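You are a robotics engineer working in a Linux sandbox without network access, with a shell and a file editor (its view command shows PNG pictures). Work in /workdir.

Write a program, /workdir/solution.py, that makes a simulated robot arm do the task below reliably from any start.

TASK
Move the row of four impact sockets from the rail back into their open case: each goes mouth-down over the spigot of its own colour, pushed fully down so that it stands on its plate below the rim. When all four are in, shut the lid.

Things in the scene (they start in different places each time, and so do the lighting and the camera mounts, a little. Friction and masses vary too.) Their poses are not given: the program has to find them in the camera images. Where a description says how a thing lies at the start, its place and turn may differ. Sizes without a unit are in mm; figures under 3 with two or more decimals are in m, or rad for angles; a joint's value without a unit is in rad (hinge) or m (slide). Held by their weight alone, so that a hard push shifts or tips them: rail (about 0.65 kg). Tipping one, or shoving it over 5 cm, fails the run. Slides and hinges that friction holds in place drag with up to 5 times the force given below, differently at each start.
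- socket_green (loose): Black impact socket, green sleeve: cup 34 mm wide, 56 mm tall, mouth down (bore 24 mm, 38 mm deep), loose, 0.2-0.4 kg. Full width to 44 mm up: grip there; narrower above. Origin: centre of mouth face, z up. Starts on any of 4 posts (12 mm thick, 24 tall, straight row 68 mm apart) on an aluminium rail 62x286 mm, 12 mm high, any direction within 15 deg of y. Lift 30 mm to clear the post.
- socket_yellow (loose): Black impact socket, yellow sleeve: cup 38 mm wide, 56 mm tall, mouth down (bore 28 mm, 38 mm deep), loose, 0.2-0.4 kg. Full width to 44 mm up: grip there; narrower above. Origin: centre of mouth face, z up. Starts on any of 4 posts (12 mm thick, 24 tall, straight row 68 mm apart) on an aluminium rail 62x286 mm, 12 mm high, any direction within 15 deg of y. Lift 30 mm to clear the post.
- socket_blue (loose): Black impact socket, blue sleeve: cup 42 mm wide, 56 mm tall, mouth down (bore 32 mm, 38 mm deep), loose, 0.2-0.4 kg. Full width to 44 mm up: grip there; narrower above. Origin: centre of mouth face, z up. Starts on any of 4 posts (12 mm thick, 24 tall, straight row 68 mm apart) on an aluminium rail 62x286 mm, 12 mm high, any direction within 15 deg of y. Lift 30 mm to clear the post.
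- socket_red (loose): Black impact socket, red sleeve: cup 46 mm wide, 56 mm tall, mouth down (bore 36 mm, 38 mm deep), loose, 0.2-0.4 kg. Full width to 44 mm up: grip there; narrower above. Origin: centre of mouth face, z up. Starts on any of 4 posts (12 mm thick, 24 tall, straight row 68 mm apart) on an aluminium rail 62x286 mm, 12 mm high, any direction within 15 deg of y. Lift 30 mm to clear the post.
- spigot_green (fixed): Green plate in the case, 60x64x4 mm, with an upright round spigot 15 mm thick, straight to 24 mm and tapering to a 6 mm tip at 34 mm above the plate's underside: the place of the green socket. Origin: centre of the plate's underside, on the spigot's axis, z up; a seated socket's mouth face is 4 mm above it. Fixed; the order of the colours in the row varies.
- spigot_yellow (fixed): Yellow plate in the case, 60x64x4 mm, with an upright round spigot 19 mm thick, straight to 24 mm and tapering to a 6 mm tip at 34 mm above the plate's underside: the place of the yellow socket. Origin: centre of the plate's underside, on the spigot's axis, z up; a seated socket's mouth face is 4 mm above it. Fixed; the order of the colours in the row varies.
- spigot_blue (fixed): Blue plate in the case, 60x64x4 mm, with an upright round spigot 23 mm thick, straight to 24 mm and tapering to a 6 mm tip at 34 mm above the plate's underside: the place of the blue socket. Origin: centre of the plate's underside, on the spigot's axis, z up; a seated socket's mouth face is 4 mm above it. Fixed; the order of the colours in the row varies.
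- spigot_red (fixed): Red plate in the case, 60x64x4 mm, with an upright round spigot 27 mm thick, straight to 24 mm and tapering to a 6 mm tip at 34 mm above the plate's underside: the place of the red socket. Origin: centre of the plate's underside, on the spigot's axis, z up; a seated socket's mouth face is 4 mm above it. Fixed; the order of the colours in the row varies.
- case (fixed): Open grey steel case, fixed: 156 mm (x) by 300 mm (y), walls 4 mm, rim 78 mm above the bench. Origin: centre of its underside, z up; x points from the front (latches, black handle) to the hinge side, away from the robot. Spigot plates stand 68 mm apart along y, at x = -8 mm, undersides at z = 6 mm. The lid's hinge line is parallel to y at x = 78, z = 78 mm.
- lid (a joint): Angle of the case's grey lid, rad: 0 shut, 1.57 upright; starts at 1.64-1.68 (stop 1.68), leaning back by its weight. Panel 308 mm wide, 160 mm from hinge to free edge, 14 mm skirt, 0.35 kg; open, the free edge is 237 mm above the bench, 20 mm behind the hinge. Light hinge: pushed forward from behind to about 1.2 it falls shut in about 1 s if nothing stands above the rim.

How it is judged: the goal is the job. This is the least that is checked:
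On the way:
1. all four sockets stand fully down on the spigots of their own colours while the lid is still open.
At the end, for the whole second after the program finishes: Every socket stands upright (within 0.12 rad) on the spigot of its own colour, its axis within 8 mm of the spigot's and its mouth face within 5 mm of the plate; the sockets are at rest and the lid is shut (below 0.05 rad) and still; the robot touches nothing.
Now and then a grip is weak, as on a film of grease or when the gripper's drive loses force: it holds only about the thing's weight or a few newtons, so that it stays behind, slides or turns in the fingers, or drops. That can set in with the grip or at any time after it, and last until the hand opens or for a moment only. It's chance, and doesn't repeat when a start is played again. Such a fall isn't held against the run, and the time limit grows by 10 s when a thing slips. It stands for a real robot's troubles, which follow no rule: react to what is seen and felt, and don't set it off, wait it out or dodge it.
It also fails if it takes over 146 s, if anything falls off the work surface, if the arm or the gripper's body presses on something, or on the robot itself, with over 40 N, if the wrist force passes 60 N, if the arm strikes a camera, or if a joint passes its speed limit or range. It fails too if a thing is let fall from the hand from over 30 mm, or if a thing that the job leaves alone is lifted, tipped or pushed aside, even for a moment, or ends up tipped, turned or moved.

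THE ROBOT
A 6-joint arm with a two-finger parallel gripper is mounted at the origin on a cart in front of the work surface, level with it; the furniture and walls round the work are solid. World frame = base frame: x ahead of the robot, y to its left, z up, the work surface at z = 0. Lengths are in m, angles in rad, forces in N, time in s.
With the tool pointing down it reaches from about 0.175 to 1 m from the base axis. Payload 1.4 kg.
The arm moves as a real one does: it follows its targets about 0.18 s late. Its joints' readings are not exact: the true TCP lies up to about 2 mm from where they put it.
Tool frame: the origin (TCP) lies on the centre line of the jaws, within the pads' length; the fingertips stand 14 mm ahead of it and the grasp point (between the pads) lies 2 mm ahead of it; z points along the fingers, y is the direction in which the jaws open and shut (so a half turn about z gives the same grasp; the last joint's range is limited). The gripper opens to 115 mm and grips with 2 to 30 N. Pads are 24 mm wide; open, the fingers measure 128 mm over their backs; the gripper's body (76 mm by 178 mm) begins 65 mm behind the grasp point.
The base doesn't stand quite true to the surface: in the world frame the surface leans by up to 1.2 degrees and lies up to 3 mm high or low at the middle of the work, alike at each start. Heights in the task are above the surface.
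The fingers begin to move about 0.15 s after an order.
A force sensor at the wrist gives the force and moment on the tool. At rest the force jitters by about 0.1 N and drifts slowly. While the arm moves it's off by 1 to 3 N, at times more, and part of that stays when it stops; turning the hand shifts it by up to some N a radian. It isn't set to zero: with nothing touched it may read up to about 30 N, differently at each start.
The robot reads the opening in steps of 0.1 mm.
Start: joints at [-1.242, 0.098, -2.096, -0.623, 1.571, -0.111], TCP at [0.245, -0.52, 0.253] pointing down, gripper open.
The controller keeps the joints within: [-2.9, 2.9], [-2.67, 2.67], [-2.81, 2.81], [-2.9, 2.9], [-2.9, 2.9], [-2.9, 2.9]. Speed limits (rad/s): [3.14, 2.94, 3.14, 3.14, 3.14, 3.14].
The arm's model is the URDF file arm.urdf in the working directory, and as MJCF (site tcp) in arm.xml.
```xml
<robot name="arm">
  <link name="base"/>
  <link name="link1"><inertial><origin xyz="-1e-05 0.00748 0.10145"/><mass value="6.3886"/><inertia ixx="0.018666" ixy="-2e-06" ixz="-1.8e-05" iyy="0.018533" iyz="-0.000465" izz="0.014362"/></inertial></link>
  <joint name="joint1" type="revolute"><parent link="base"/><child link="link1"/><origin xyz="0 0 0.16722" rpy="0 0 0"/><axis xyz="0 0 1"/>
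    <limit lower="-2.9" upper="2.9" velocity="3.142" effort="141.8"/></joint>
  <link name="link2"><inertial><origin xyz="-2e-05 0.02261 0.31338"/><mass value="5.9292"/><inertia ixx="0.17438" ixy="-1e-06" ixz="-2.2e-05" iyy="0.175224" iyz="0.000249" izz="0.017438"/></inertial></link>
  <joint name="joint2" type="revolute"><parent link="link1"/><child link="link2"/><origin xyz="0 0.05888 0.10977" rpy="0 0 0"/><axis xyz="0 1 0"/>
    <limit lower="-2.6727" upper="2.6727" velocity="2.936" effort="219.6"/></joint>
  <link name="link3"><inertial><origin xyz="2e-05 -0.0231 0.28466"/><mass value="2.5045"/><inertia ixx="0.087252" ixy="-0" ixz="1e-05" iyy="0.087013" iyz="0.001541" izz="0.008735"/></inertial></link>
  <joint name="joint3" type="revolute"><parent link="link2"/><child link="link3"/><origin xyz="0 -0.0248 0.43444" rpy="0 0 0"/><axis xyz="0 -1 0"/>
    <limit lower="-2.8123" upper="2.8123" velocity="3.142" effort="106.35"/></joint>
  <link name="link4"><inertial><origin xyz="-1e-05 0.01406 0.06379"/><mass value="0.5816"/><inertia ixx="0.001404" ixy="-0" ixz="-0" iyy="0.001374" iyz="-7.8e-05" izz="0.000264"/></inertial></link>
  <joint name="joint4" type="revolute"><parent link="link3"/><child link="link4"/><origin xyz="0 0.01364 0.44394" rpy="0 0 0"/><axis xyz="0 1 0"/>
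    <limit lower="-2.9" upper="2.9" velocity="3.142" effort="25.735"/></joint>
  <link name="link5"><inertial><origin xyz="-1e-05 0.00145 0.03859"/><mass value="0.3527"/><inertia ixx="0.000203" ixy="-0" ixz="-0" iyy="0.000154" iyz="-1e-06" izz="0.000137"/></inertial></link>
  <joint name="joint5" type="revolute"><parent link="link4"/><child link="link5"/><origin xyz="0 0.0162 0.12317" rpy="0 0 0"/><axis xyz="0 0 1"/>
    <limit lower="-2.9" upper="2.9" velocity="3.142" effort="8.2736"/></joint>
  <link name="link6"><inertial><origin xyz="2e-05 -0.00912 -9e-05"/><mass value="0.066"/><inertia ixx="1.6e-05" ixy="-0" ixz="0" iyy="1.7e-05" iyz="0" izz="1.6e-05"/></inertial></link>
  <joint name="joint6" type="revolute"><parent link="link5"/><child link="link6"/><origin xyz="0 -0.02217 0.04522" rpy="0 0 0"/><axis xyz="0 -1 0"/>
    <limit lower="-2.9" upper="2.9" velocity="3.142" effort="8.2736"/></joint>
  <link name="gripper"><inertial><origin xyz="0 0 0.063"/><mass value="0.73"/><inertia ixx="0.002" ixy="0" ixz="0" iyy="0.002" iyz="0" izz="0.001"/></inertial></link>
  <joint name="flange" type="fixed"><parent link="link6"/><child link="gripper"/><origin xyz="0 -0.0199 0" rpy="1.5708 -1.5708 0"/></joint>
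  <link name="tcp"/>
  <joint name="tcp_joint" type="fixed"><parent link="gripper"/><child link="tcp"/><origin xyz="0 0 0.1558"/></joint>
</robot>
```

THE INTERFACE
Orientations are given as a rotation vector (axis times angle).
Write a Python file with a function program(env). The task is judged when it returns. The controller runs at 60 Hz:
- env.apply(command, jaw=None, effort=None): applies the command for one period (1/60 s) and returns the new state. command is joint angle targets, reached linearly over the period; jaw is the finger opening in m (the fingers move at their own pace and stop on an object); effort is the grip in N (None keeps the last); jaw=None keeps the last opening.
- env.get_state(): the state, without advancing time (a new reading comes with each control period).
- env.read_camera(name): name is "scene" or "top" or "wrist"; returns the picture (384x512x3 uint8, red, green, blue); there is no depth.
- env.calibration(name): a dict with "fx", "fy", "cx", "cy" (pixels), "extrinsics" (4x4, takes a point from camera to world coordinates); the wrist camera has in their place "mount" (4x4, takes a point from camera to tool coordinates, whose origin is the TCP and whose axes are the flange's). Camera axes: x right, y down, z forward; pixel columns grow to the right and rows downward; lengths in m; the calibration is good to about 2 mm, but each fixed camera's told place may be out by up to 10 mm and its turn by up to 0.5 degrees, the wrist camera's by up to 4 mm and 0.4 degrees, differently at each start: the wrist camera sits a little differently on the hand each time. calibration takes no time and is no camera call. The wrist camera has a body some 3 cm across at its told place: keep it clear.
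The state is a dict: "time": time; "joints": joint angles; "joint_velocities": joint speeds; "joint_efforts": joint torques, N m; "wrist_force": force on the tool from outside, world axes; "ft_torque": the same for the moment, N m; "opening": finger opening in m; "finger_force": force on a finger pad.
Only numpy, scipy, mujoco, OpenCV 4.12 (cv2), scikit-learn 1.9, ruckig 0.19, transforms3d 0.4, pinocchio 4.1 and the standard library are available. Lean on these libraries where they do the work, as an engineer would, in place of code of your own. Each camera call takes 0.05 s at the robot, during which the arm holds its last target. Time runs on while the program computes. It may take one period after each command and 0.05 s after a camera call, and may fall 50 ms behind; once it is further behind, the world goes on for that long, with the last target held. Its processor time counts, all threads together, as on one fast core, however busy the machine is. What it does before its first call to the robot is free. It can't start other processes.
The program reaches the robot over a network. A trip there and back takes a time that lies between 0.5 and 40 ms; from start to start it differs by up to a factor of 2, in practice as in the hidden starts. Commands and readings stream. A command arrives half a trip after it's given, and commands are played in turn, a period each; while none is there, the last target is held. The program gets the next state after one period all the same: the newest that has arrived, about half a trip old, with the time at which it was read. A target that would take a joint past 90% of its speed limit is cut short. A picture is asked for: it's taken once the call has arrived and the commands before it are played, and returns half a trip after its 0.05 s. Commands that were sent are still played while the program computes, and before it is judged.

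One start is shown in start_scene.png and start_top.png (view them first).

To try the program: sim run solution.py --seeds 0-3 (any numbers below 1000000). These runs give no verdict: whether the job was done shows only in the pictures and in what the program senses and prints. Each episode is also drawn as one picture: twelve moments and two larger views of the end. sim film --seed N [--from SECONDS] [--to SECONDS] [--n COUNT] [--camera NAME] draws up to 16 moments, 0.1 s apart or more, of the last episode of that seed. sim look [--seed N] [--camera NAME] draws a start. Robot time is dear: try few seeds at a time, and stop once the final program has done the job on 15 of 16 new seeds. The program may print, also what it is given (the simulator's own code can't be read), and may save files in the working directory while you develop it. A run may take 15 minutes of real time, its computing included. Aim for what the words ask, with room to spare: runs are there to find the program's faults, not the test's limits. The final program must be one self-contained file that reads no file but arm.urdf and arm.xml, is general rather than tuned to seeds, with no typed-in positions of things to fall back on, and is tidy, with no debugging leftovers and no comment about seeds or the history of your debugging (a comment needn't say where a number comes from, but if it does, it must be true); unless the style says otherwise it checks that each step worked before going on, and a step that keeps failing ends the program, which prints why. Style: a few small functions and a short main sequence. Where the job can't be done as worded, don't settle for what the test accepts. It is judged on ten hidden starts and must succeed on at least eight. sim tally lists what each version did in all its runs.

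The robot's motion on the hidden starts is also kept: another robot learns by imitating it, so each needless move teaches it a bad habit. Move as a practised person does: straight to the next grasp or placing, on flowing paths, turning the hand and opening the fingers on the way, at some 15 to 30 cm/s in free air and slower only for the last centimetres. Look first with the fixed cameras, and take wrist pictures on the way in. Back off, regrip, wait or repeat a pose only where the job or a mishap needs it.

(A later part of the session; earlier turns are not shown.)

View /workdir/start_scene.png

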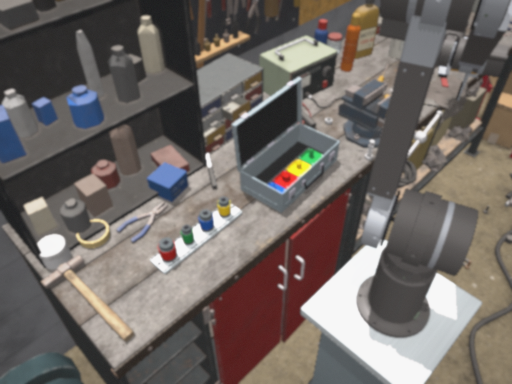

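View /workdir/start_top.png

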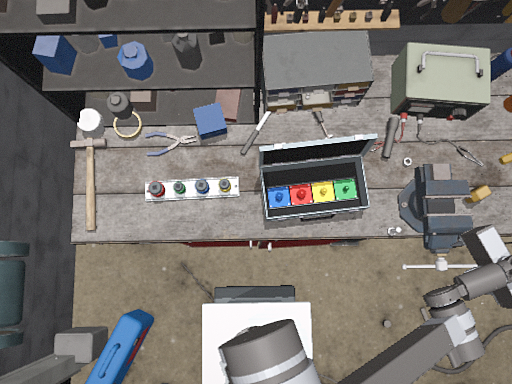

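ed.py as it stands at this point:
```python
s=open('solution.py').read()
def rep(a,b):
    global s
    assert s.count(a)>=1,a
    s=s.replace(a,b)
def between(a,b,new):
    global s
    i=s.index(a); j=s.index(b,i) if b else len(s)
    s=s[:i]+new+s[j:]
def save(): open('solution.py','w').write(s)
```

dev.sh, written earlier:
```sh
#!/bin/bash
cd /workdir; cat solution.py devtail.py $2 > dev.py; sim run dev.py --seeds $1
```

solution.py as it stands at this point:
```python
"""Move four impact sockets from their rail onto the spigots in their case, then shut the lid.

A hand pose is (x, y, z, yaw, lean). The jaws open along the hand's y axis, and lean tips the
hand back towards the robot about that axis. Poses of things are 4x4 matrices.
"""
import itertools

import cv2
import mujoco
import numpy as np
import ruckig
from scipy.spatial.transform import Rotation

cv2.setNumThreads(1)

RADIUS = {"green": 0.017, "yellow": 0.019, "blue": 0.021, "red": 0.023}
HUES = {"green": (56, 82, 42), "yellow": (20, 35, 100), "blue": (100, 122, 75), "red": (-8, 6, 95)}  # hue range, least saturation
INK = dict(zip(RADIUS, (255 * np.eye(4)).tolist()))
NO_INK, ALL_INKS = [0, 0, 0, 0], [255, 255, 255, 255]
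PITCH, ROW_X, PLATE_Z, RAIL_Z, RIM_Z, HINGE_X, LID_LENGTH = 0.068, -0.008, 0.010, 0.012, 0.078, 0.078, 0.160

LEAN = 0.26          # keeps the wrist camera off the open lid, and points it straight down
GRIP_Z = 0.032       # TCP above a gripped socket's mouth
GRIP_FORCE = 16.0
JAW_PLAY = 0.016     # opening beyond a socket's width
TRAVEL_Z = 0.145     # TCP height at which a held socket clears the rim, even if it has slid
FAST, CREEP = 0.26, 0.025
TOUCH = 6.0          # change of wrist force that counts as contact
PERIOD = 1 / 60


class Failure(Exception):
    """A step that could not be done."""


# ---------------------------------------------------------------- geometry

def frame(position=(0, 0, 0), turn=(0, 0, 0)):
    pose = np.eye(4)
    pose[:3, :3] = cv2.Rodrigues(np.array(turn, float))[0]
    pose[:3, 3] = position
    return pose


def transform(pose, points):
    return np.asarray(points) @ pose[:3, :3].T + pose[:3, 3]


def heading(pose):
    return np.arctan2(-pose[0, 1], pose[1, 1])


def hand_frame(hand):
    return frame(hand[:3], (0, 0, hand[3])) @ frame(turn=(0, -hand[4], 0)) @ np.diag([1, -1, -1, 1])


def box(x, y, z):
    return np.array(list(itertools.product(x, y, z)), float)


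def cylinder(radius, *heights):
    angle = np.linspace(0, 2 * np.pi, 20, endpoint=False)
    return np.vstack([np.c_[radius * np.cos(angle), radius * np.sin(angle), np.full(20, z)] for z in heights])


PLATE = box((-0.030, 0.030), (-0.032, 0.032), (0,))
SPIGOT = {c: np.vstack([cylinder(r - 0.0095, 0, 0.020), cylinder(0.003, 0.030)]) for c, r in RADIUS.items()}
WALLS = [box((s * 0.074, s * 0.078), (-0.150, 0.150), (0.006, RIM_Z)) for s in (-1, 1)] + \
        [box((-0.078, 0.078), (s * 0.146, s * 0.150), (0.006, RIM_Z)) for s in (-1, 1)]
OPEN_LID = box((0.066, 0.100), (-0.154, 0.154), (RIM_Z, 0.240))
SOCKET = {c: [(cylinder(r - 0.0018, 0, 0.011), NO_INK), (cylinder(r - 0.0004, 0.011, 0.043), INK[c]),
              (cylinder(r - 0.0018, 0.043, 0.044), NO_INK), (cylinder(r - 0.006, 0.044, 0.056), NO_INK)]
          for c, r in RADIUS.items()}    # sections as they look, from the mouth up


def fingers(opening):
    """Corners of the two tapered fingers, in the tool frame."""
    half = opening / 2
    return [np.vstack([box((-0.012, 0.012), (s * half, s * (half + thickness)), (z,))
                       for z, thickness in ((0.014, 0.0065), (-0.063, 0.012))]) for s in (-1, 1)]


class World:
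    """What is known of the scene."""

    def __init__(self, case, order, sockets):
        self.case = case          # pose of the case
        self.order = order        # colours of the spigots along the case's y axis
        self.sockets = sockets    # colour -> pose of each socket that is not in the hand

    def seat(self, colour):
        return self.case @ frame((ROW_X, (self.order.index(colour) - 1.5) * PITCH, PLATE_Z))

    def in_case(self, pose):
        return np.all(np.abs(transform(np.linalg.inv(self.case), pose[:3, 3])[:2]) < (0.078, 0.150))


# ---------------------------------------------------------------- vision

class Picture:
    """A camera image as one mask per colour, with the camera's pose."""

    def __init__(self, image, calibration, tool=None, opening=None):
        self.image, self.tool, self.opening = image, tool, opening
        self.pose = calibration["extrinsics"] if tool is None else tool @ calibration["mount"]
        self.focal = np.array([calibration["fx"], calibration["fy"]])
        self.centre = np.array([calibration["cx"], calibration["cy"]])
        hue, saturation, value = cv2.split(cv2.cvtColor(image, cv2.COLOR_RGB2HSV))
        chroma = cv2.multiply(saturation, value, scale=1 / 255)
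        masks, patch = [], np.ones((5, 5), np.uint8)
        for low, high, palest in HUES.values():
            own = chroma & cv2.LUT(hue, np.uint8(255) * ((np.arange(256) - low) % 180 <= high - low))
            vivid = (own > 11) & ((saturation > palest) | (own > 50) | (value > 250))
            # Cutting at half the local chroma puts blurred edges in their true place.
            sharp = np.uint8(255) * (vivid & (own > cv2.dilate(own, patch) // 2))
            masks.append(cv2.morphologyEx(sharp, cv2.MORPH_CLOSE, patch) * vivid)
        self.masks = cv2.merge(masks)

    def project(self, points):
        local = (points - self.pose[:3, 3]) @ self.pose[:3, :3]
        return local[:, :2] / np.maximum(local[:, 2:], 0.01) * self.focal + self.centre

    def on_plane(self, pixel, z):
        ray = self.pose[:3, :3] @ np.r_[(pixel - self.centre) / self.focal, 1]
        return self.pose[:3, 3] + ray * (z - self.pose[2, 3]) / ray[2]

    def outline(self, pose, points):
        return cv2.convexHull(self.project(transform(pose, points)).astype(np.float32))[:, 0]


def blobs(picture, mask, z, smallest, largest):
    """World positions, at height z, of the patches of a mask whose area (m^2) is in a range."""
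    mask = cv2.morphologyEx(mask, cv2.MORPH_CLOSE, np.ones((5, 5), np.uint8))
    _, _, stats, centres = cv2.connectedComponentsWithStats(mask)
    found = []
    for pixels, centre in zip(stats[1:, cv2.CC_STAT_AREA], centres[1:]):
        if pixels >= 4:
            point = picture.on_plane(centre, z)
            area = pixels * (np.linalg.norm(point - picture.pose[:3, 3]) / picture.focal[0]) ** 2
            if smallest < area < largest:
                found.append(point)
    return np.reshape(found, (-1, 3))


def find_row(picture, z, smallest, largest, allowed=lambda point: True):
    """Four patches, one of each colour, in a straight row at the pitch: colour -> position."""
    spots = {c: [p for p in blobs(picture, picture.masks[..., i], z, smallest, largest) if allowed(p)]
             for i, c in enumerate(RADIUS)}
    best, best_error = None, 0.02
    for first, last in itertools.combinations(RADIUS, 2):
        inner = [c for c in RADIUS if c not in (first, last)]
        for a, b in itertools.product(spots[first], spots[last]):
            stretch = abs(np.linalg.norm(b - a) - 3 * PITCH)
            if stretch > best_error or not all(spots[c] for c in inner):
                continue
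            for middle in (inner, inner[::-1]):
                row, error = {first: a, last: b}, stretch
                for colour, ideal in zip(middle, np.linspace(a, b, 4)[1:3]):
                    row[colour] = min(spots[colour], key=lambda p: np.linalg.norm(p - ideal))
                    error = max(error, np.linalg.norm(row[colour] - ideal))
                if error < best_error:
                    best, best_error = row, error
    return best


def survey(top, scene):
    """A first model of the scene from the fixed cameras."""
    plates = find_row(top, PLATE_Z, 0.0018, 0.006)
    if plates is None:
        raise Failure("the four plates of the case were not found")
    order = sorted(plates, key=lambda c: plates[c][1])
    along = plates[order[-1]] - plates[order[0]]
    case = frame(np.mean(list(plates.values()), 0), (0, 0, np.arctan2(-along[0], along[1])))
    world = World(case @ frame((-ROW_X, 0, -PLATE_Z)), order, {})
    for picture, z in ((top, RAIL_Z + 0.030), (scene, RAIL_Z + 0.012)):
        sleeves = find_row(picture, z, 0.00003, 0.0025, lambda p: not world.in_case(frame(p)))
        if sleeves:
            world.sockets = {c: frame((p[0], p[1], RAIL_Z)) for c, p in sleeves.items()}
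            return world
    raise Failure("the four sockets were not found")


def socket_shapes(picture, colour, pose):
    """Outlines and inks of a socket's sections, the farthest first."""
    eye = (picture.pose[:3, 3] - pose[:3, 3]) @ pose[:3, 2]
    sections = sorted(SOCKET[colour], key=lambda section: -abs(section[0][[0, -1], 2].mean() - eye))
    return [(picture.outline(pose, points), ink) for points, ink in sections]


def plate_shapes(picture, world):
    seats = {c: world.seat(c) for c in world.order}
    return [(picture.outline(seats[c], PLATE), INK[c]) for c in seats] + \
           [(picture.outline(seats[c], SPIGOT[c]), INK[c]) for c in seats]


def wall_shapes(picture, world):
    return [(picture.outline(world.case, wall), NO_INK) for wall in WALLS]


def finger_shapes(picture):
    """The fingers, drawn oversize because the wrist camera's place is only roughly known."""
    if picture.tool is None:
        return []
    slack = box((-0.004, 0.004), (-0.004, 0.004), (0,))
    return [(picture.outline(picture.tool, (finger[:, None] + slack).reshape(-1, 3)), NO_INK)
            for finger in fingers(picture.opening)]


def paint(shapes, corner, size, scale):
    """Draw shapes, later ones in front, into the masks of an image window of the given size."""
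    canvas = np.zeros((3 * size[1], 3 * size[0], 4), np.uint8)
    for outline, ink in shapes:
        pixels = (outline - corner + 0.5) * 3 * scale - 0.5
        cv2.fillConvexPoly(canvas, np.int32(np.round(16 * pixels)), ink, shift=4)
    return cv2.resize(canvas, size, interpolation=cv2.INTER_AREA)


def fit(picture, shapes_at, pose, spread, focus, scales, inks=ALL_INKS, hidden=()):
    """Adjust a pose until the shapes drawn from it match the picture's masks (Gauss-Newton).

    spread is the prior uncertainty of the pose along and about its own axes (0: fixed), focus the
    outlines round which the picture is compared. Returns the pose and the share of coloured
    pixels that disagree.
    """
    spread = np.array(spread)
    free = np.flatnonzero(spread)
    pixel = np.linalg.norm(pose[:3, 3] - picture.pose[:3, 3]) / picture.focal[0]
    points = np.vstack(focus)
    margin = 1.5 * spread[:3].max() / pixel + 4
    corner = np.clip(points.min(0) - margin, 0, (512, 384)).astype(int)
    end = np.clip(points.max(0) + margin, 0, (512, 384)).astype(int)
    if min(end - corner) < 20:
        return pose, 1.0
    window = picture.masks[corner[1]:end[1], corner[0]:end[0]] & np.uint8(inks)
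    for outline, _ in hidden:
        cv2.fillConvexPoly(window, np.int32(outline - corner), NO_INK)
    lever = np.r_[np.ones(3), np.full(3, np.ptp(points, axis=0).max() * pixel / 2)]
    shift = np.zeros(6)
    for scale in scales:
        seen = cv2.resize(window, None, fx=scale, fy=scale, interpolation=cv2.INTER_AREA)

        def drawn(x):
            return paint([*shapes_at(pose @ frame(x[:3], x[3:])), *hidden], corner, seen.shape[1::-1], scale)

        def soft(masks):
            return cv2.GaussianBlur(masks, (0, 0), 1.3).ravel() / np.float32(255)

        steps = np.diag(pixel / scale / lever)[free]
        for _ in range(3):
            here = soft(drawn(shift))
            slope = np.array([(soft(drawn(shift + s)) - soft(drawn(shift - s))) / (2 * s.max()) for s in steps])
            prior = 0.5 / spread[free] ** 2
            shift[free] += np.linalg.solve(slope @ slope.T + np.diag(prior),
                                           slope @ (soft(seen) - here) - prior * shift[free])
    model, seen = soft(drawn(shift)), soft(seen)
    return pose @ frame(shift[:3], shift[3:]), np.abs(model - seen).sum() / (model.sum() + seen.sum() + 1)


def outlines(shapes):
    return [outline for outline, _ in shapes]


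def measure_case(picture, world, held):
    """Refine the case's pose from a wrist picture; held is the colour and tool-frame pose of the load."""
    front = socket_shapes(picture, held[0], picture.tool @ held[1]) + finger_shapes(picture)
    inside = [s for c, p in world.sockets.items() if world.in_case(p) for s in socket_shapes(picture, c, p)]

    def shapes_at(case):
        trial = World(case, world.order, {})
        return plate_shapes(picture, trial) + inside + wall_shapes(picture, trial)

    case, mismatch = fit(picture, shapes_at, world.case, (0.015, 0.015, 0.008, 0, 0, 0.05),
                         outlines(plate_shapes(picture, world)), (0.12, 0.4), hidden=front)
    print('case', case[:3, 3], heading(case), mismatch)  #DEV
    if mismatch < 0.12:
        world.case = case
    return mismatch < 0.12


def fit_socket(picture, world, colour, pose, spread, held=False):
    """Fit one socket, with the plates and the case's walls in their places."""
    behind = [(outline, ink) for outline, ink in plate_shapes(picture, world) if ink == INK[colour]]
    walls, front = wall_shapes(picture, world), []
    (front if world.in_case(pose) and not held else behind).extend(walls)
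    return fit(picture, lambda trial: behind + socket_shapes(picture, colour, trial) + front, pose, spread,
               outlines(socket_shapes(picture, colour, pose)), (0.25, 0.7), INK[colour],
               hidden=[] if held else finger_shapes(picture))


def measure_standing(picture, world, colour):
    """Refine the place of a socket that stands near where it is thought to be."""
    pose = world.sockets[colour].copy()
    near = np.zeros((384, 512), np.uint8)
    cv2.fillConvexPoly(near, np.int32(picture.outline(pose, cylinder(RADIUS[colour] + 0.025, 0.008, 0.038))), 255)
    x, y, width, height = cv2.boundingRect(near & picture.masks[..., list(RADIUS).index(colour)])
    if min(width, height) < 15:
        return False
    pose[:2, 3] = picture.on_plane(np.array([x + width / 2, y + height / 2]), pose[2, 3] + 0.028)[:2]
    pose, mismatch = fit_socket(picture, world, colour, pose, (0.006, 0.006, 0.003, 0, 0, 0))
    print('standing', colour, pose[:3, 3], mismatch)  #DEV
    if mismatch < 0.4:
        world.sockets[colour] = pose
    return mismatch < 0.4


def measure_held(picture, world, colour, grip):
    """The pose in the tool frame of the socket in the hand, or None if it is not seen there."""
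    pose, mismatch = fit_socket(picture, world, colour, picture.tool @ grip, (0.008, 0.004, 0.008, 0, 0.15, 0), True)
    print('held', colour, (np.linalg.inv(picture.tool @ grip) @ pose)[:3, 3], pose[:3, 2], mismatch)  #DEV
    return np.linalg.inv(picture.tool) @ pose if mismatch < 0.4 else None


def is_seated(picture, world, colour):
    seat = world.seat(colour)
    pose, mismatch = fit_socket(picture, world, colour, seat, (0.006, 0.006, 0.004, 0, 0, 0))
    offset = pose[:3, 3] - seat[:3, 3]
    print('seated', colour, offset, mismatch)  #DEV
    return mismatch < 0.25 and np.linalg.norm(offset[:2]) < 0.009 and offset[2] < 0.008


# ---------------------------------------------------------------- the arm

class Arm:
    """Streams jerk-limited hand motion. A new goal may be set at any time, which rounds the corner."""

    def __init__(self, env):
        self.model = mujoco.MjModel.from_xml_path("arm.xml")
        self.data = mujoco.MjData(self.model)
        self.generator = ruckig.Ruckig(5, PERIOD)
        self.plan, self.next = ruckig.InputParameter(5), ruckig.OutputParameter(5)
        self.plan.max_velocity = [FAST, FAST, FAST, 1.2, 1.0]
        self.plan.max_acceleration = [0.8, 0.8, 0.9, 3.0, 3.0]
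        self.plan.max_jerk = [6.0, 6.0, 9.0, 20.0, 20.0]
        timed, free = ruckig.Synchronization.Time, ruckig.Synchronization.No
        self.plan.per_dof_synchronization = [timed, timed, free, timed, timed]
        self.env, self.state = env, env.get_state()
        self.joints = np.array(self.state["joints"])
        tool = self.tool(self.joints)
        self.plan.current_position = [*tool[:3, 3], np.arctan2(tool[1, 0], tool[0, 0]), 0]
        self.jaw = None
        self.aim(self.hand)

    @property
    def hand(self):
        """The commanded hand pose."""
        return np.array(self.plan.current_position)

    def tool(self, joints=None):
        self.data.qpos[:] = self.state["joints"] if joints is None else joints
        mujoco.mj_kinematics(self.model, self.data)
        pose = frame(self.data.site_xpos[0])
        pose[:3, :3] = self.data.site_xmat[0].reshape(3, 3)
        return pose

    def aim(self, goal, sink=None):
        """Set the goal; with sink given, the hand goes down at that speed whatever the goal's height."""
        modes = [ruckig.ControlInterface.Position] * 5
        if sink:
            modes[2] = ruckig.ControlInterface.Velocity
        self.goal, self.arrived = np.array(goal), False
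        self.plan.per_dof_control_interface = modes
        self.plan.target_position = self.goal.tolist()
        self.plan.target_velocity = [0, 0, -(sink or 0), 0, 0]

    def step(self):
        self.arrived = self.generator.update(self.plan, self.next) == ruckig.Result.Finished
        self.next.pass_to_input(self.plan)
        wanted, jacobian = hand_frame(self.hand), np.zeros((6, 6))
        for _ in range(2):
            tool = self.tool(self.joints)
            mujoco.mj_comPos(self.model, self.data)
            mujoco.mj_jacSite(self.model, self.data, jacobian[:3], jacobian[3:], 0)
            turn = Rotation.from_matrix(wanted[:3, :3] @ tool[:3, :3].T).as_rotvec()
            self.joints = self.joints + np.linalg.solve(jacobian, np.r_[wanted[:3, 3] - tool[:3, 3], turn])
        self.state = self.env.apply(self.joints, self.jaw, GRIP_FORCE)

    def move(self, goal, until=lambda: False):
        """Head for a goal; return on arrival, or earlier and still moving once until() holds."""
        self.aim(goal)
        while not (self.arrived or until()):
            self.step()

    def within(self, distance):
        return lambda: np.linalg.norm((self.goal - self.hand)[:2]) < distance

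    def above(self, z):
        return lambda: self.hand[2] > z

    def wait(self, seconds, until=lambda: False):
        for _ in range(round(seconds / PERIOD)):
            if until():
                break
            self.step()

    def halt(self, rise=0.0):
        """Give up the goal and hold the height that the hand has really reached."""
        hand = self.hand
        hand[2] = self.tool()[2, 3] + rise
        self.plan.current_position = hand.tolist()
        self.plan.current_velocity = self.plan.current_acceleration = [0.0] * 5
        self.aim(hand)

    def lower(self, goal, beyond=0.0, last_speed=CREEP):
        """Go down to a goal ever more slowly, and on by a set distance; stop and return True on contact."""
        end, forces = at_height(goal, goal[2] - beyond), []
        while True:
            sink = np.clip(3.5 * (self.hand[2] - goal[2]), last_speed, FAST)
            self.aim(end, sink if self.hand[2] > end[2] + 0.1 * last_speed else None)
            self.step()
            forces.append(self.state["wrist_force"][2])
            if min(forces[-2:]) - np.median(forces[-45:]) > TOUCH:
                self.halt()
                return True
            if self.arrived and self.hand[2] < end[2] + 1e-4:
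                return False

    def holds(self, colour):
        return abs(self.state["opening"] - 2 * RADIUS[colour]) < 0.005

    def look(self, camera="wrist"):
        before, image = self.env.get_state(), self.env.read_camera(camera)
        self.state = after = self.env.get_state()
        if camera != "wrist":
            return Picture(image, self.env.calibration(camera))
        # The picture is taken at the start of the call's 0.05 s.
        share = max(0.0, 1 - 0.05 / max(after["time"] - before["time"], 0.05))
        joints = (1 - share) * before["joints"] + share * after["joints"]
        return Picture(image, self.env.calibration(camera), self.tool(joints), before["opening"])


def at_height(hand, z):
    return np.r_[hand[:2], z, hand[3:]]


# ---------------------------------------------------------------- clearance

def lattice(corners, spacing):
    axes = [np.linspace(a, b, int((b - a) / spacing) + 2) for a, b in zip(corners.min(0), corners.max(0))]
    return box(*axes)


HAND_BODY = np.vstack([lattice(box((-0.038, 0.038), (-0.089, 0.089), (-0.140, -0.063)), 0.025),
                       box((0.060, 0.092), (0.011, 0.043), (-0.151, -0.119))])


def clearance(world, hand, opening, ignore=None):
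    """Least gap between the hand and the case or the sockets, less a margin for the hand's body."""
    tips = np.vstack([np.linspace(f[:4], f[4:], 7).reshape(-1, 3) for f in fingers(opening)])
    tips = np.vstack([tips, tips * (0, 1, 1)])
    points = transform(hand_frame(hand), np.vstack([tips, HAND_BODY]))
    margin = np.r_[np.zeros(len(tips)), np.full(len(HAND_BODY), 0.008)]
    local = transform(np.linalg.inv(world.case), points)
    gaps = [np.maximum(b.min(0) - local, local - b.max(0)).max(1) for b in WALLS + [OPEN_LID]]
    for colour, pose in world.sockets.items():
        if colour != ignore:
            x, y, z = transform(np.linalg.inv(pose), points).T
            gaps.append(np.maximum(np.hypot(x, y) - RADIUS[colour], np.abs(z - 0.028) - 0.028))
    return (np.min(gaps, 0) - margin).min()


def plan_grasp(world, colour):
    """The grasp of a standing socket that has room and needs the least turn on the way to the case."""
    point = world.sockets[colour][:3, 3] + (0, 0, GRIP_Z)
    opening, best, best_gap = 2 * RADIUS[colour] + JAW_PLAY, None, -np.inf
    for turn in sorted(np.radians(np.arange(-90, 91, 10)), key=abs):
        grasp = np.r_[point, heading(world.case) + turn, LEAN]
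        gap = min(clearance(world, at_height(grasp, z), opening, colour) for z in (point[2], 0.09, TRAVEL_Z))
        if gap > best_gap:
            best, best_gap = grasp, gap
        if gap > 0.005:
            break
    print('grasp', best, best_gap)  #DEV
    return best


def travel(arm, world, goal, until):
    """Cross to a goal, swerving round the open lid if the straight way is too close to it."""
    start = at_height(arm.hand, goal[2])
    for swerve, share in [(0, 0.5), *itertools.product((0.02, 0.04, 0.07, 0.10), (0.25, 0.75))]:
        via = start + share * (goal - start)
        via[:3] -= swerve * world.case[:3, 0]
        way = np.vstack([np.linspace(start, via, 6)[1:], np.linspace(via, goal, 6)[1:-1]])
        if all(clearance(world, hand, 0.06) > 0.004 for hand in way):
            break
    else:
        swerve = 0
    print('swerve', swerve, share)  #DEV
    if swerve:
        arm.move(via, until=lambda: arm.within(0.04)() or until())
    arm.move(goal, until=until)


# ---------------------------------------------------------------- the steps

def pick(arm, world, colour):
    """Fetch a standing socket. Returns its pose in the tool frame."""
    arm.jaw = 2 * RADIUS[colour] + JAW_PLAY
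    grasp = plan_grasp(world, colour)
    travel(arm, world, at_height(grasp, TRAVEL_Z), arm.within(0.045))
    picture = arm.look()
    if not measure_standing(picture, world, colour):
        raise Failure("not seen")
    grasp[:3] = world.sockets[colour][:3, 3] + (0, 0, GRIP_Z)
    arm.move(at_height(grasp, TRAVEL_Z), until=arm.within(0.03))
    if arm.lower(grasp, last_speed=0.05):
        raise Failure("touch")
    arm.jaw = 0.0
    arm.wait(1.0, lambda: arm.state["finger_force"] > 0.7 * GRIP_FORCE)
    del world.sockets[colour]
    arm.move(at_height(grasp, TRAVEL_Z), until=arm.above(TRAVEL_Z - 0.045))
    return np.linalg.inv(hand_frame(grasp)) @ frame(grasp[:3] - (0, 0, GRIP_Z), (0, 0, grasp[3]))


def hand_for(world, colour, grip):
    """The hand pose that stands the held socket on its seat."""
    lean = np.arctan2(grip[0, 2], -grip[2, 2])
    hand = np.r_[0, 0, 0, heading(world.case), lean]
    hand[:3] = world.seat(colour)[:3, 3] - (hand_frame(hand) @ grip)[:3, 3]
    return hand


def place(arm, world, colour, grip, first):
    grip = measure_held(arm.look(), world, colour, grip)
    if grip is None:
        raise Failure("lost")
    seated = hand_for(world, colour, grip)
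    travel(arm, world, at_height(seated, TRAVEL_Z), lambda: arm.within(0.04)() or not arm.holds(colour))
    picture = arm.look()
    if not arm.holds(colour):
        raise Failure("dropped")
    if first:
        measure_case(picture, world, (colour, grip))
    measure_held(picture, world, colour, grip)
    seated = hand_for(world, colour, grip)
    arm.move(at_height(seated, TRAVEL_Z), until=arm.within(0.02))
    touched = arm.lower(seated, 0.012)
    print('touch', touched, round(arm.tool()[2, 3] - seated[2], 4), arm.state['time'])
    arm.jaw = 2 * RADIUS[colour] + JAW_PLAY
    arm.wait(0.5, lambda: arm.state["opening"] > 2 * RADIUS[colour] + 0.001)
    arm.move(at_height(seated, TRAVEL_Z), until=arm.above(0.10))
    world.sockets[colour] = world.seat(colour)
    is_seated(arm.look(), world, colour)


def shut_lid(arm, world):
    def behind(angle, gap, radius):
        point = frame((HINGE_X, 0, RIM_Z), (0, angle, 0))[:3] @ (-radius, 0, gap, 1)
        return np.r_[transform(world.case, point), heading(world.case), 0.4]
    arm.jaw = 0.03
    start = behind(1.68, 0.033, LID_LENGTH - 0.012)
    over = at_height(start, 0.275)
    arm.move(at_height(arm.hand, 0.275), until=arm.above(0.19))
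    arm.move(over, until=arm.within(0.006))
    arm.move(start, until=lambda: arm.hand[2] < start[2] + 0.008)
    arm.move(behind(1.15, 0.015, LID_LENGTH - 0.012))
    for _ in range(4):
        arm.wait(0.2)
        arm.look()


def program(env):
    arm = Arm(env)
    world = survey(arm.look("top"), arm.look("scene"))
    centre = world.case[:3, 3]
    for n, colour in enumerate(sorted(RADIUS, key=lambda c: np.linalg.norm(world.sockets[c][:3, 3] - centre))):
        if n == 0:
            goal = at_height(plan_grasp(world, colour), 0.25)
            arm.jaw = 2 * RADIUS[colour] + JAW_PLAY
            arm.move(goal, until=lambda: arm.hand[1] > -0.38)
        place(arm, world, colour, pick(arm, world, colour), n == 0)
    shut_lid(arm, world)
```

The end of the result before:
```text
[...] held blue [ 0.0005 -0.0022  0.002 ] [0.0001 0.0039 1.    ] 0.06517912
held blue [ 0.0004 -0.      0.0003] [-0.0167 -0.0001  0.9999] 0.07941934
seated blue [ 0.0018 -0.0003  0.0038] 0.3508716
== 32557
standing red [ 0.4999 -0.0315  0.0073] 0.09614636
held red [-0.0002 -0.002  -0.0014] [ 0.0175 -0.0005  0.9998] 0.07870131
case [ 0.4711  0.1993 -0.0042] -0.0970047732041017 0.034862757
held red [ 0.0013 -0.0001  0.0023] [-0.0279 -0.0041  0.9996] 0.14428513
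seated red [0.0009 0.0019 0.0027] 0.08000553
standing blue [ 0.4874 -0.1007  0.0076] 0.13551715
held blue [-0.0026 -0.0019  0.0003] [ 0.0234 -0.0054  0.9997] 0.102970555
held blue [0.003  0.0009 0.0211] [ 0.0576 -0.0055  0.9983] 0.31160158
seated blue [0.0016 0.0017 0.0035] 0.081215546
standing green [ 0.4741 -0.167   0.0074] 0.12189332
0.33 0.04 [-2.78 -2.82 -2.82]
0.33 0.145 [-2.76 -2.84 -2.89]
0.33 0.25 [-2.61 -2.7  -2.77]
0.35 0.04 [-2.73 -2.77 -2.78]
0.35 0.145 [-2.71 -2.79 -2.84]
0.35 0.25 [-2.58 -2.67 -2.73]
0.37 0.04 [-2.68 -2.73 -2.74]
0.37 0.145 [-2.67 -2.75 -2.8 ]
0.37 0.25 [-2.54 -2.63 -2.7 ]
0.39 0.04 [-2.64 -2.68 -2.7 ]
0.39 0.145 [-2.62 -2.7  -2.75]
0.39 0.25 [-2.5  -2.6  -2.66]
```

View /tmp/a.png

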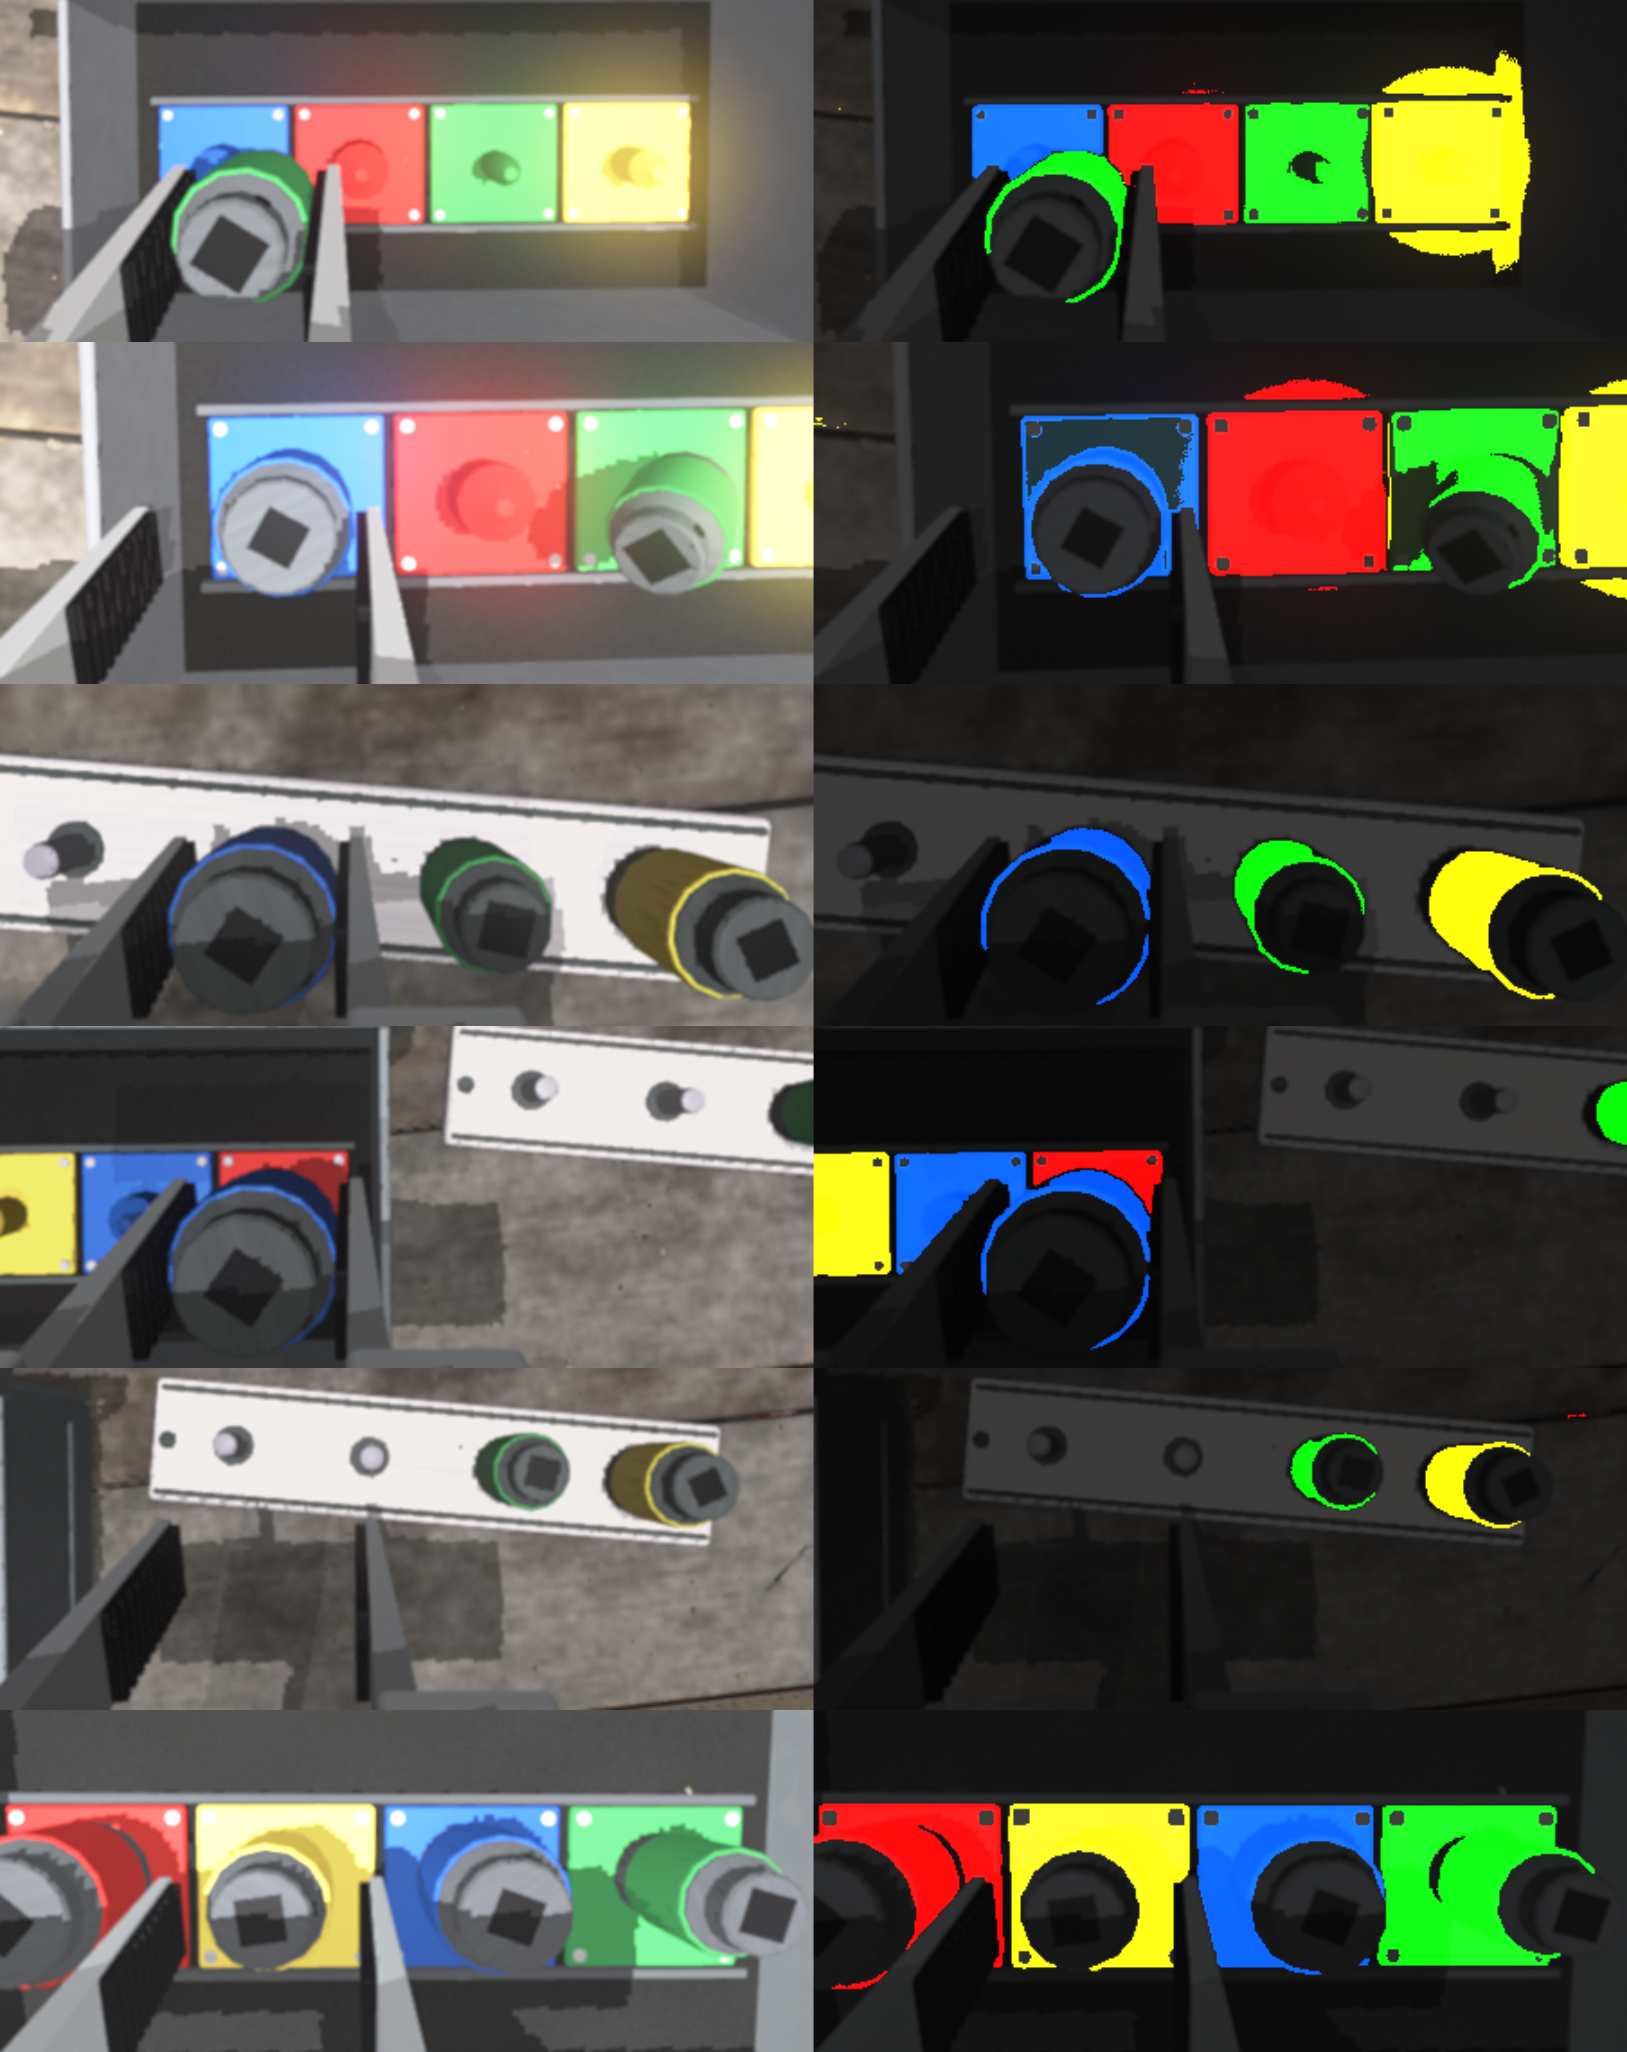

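```bash
cd /workdir; python - <<'E'
from ed import *
rep('"green": (56, 82, 42)','"green": (42, 84, 42)');rep('"blue": (100, 122, 75)','"blue": (87, 124, 75)')
rep("    if mismatch < 0.12:\n        world.case = case\n    return mismatch < 0.12","    if mismatch < 0.3:\n        world.case = case\n    return mismatch < 0.3")
rep("    measure_held(picture, world, colour, grip)\n    seated","    seated")
save()
E
cat > drop.py <<'E'
def _program(env):
    arm = Arm(env)
    world = survey(arm.look("top"), arm.look("scene"))
    centre = world.case[:3, 3]
    rng=np.random.default_rng(int(centre[0]*1e6))
    for n, colour in enumerate(sorted(RADIUS, key=lambda c: np.linalg.norm(world.sockets[c][:3, 3] - centre))):
        if n == 0:
            arm.move(at_height(plan_grasp(world, colour), 0.25), until=lambda: arm.hand[1] > -0.2)
        grip=pick(arm, world, colour)
        if n==0:
            place(arm,world,colour,grip,True); print('CASE',world.case.tolist()); continue
        seated=hand_for(world,colour,grip); d=np.linalg.norm((seated-arm.hand)[:2])
        f=[0,rng.uniform(.15,.35),rng.uniform(.45,.7),rng.uniform(.75,.95)][n]
        def u():
            if arm.within(d*f)(): arm.jaw=0.08
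            return not arm.holds(colour)
        travel(arm,world,at_height(seated,TRAVEL_Z),u)
        p=arm.hand; print('drop',colour,p); arm.move(at_height(p,.2)); arm.wait(.8); arm.look()
    arm.look('top');arm.look('scene')
E
./dev.sh 5-8 drop.py | grep -vE "swerve|grasp"
```

```text
seed 5: ran (28.57 s, 0.07 s of it while the program computed)
  peaks (forces smoothed over 0.04 s; joint_speed as a share of its limit): {'wrist_N': 19.47, 'joint_speed': 0.39}
  printed:
    standing yellow [0.5047 0.1582 0.009 ] 0.07077664
    held yellow [-0.0009 -0.0028  0.001 ] [ 0.0052 -0.0013  1.    ] 0.060556605
    case [ 0.4921 -0.1774 -0.0066] -0.05247371270561074 0.03686529
    touch True 0.0018 7.2083
    seated yellow [ 0.0016 -0.0011  0.001 ] 0.05836899
    CASE [[0.9986235706130375, 0.052449635042271986, 0.0, 0.49207688076849215], [-0.05244963504227198, 0.9986235706130376, 0.0, -0.17736144188494798], [0.0, 0.0, 1.0, -0.006571208886916988], [0.0, 0.0, 0.0, 1.0]]
    standing blue [0.5191 0.2253 0.0098] 0.06495889
    drop blue [ 0.4886 -0.1788  0.145   0.0687  0.26  ]
    standing red [0.5328 0.2916 0.012 ] 0.058845025
    drop red [ 0.506   0.0219  0.145  -0.0525  0.26  ]
    standing green [0.5476 0.3571 0.011 ] 0.049028113
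    drop green [ 0.5276  0.2216  0.145  -0.0525  0.26  ]
    TAG 84570 end 27.2
seed 6: ran (25.57 s, 0.07 s of it while the program computed)
  peaks (forces smoothed over 0.04 s; joint_speed as a share of its limit): {'wrist_N': 17.12, 'joint_speed': 0.36}
  printed:
    standing blue [ 0.4468 -0.0842  0.0087] 0.1745335
    held blue [-0.0005 -0.0032  0.0026] [ 0.0207 -0.0044  0.9998] 0.07244999
    case [0.4646 0.1827 0.0044] -0.02358441455441941 0.047854368
    touch True 0.0013 6.425
    seated blue [ 0.0019 -0.0002  0.0031] 0.0685906
    CASE [[0.9997219005858993, 0.02358222824326019, 0.0, 0.4645555629567787], [-0.02358222824326019, 0.9997219005858993, 0.0, 0.1826520546117053], [0.0, 0.0, 1.0, 0.004440142545407073], [0.0, 0.0, 0.0, 1.0]]
    standing green [ 0.461  -0.1556  0.0101] 0.09209191
    drop green [ 0.4553  0.0666  0.145  -0.0236  0.26  ]
    standing yellow [ 0.4757 -0.2216  0.0112] 0.10309642
    drop yellow [ 0.4647 -0.0125  0.145  -0.0236  0.26  ]
    standing red [ 0.4906 -0.2884  0.0097] 0.09445351
    drop red [ 0.4829 -0.1963  0.145  -0.0236  0.26  ]
    TAG 01885 end 24.2083
seed 7: ran (27.35 s)
  peaks (forces smoothed over 0.04 s; joint_speed as a share of its limit): {'wrist_N': 18.72, 'joint_speed': 0.44}
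  printed:
    standing blue [0.4244 0.1414 0.0108] 0.04495017
    held blue [ 0.0009 -0.0008  0.0009] [0.0095 0.0022 1.    ] 0.06512001
    case [ 0.4771 -0.1614 -0.0046] -0.061933039459304576 0.019400794
    touch True 0.0035 6.6
    seated blue [ 0.0023 -0.0004  0.0046] 0.13126513
    CASE [[0.9980827622585026, 0.061893454277794836, 0.0, 0.4771384126537087], [-0.061893454277794836, 0.9980827622585025, 0.0, -0.1614256427620216], [0.0, 0.0, 1.0, -0.004641154990945611], [0.0, 0.0, 0.0, 1.0]]
    standing green [0.432  0.2068 0.0113] 0.1282514
    drop green [ 0.4633 -0.0843  0.145  -0.0619  0.26  ]
    standing yellow [0.4409 0.2762 0.012 ] 0.05714243
    drop yellow [ 0.4547 -0.0759  0.145  -0.0619  0.26  ]
    standing red [0.4489 0.3436 0.0133] 0.07504736
    drop red [ 0.4559  0.1475  0.145  -0.0619  0.26  ]
    TAG 26885 end 26.05
seed 8: ran (28.07 s, 0.05 s of it while the program computed)
  peaks (forces smoothed over 0.04 s; joint_speed as a share of its limit): {'wrist_N': 9.76, 'joint_speed': 0.33}
  printed:
    standing yellow [ 0.4663 -0.1279  0.0102] 0.14729673
    held yellow [-0.0015 -0.0002 -0.0022] [-0.0069 -0.0152  0.9999] 0.080978684
    case [0.4948 0.2307 0.0028] 0.06108024860568769 0.04277593
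    touch True -0.0007 6.4
    seated yellow [ 0.0014 -0.0002 -0.0003] 0.04817864
    CASE [[0.9981351814948715, -0.06104227602408034, 0.0, 0.4948228632791682], [0.06104227602408035, 0.9981351814948715, 0.0, 0.23066901604069928], [0.0, 0.0, 1.0, 0.0028237439586029107], [0.0, 0.0, 0.0, 1.0]]
    standing red [ 0.4554 -0.1992  0.0089] 0.09646439
    drop red [0.4743 0.2222 0.145  0.0611 0.26  ]
    standing blue [ 0.446  -0.2667  0.0078] 0.103225164
    drop blue [0.4662 0.0117 0.145  0.0611 0.26  ]
    standing green [ 0.4367 -0.3347  0.0094] 0.10099842
    drop green [ 0.4555 -0.1949  0.145   0.0611  0.26  ]
    TAG 77399 end 26.775
seed 5 drawn, picture: /workdir/pics/film_12_5.png
seed 6 drawn, picture: /workdir/pics/film_12_6.png
seed 7 drawn, picture: /workdir/pics/film_12_7.png
seed 8 drawn, picture: /workdir/pics/film_12_8.png
4 run
```

```bash
cd /workdir; python - <<'E'
import pickle,cv2,numpy as np
rows=[]
for tag in ('84570','01885','26885','77399'):
    pics,_=pickle.load(open(f'data/run_{tag}.pkl','rb'))
    rows.append(np.hstack([pics[i]['im'][...,::-1] for i in (7,9,11)]+[cv2.resize(pics[12]['im'][80:320,90:410,::-1],(512,384))]))
cv2.imwrite('/tmp/a.png',np.vstack(rows))
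E
```

View /tmp/a.png

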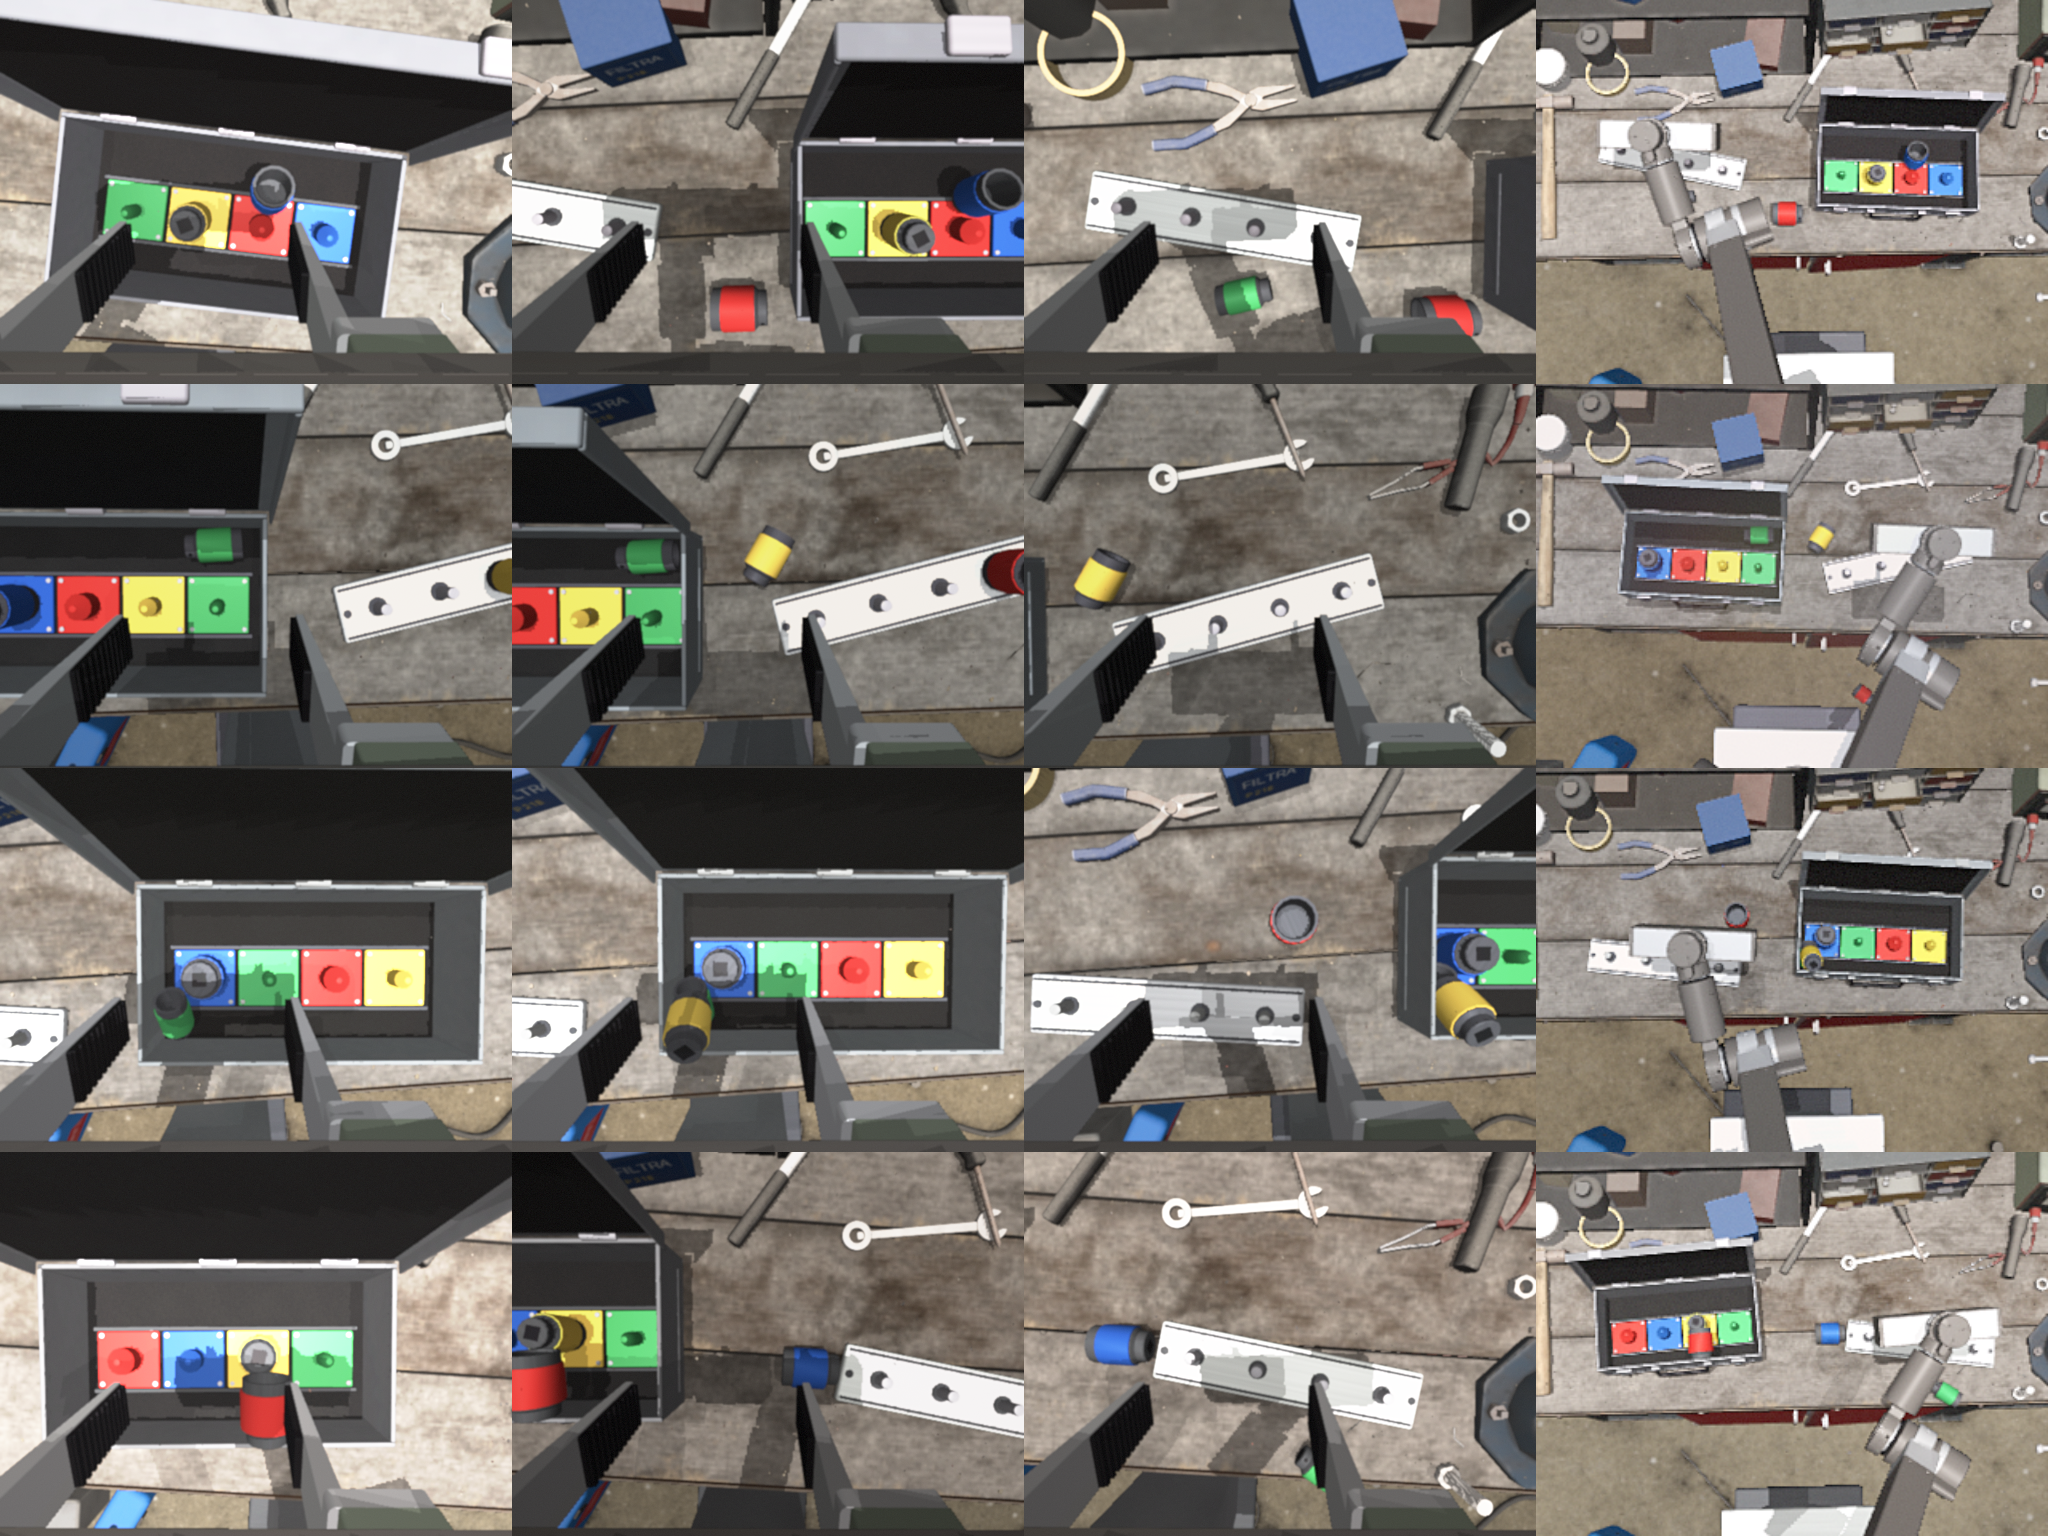

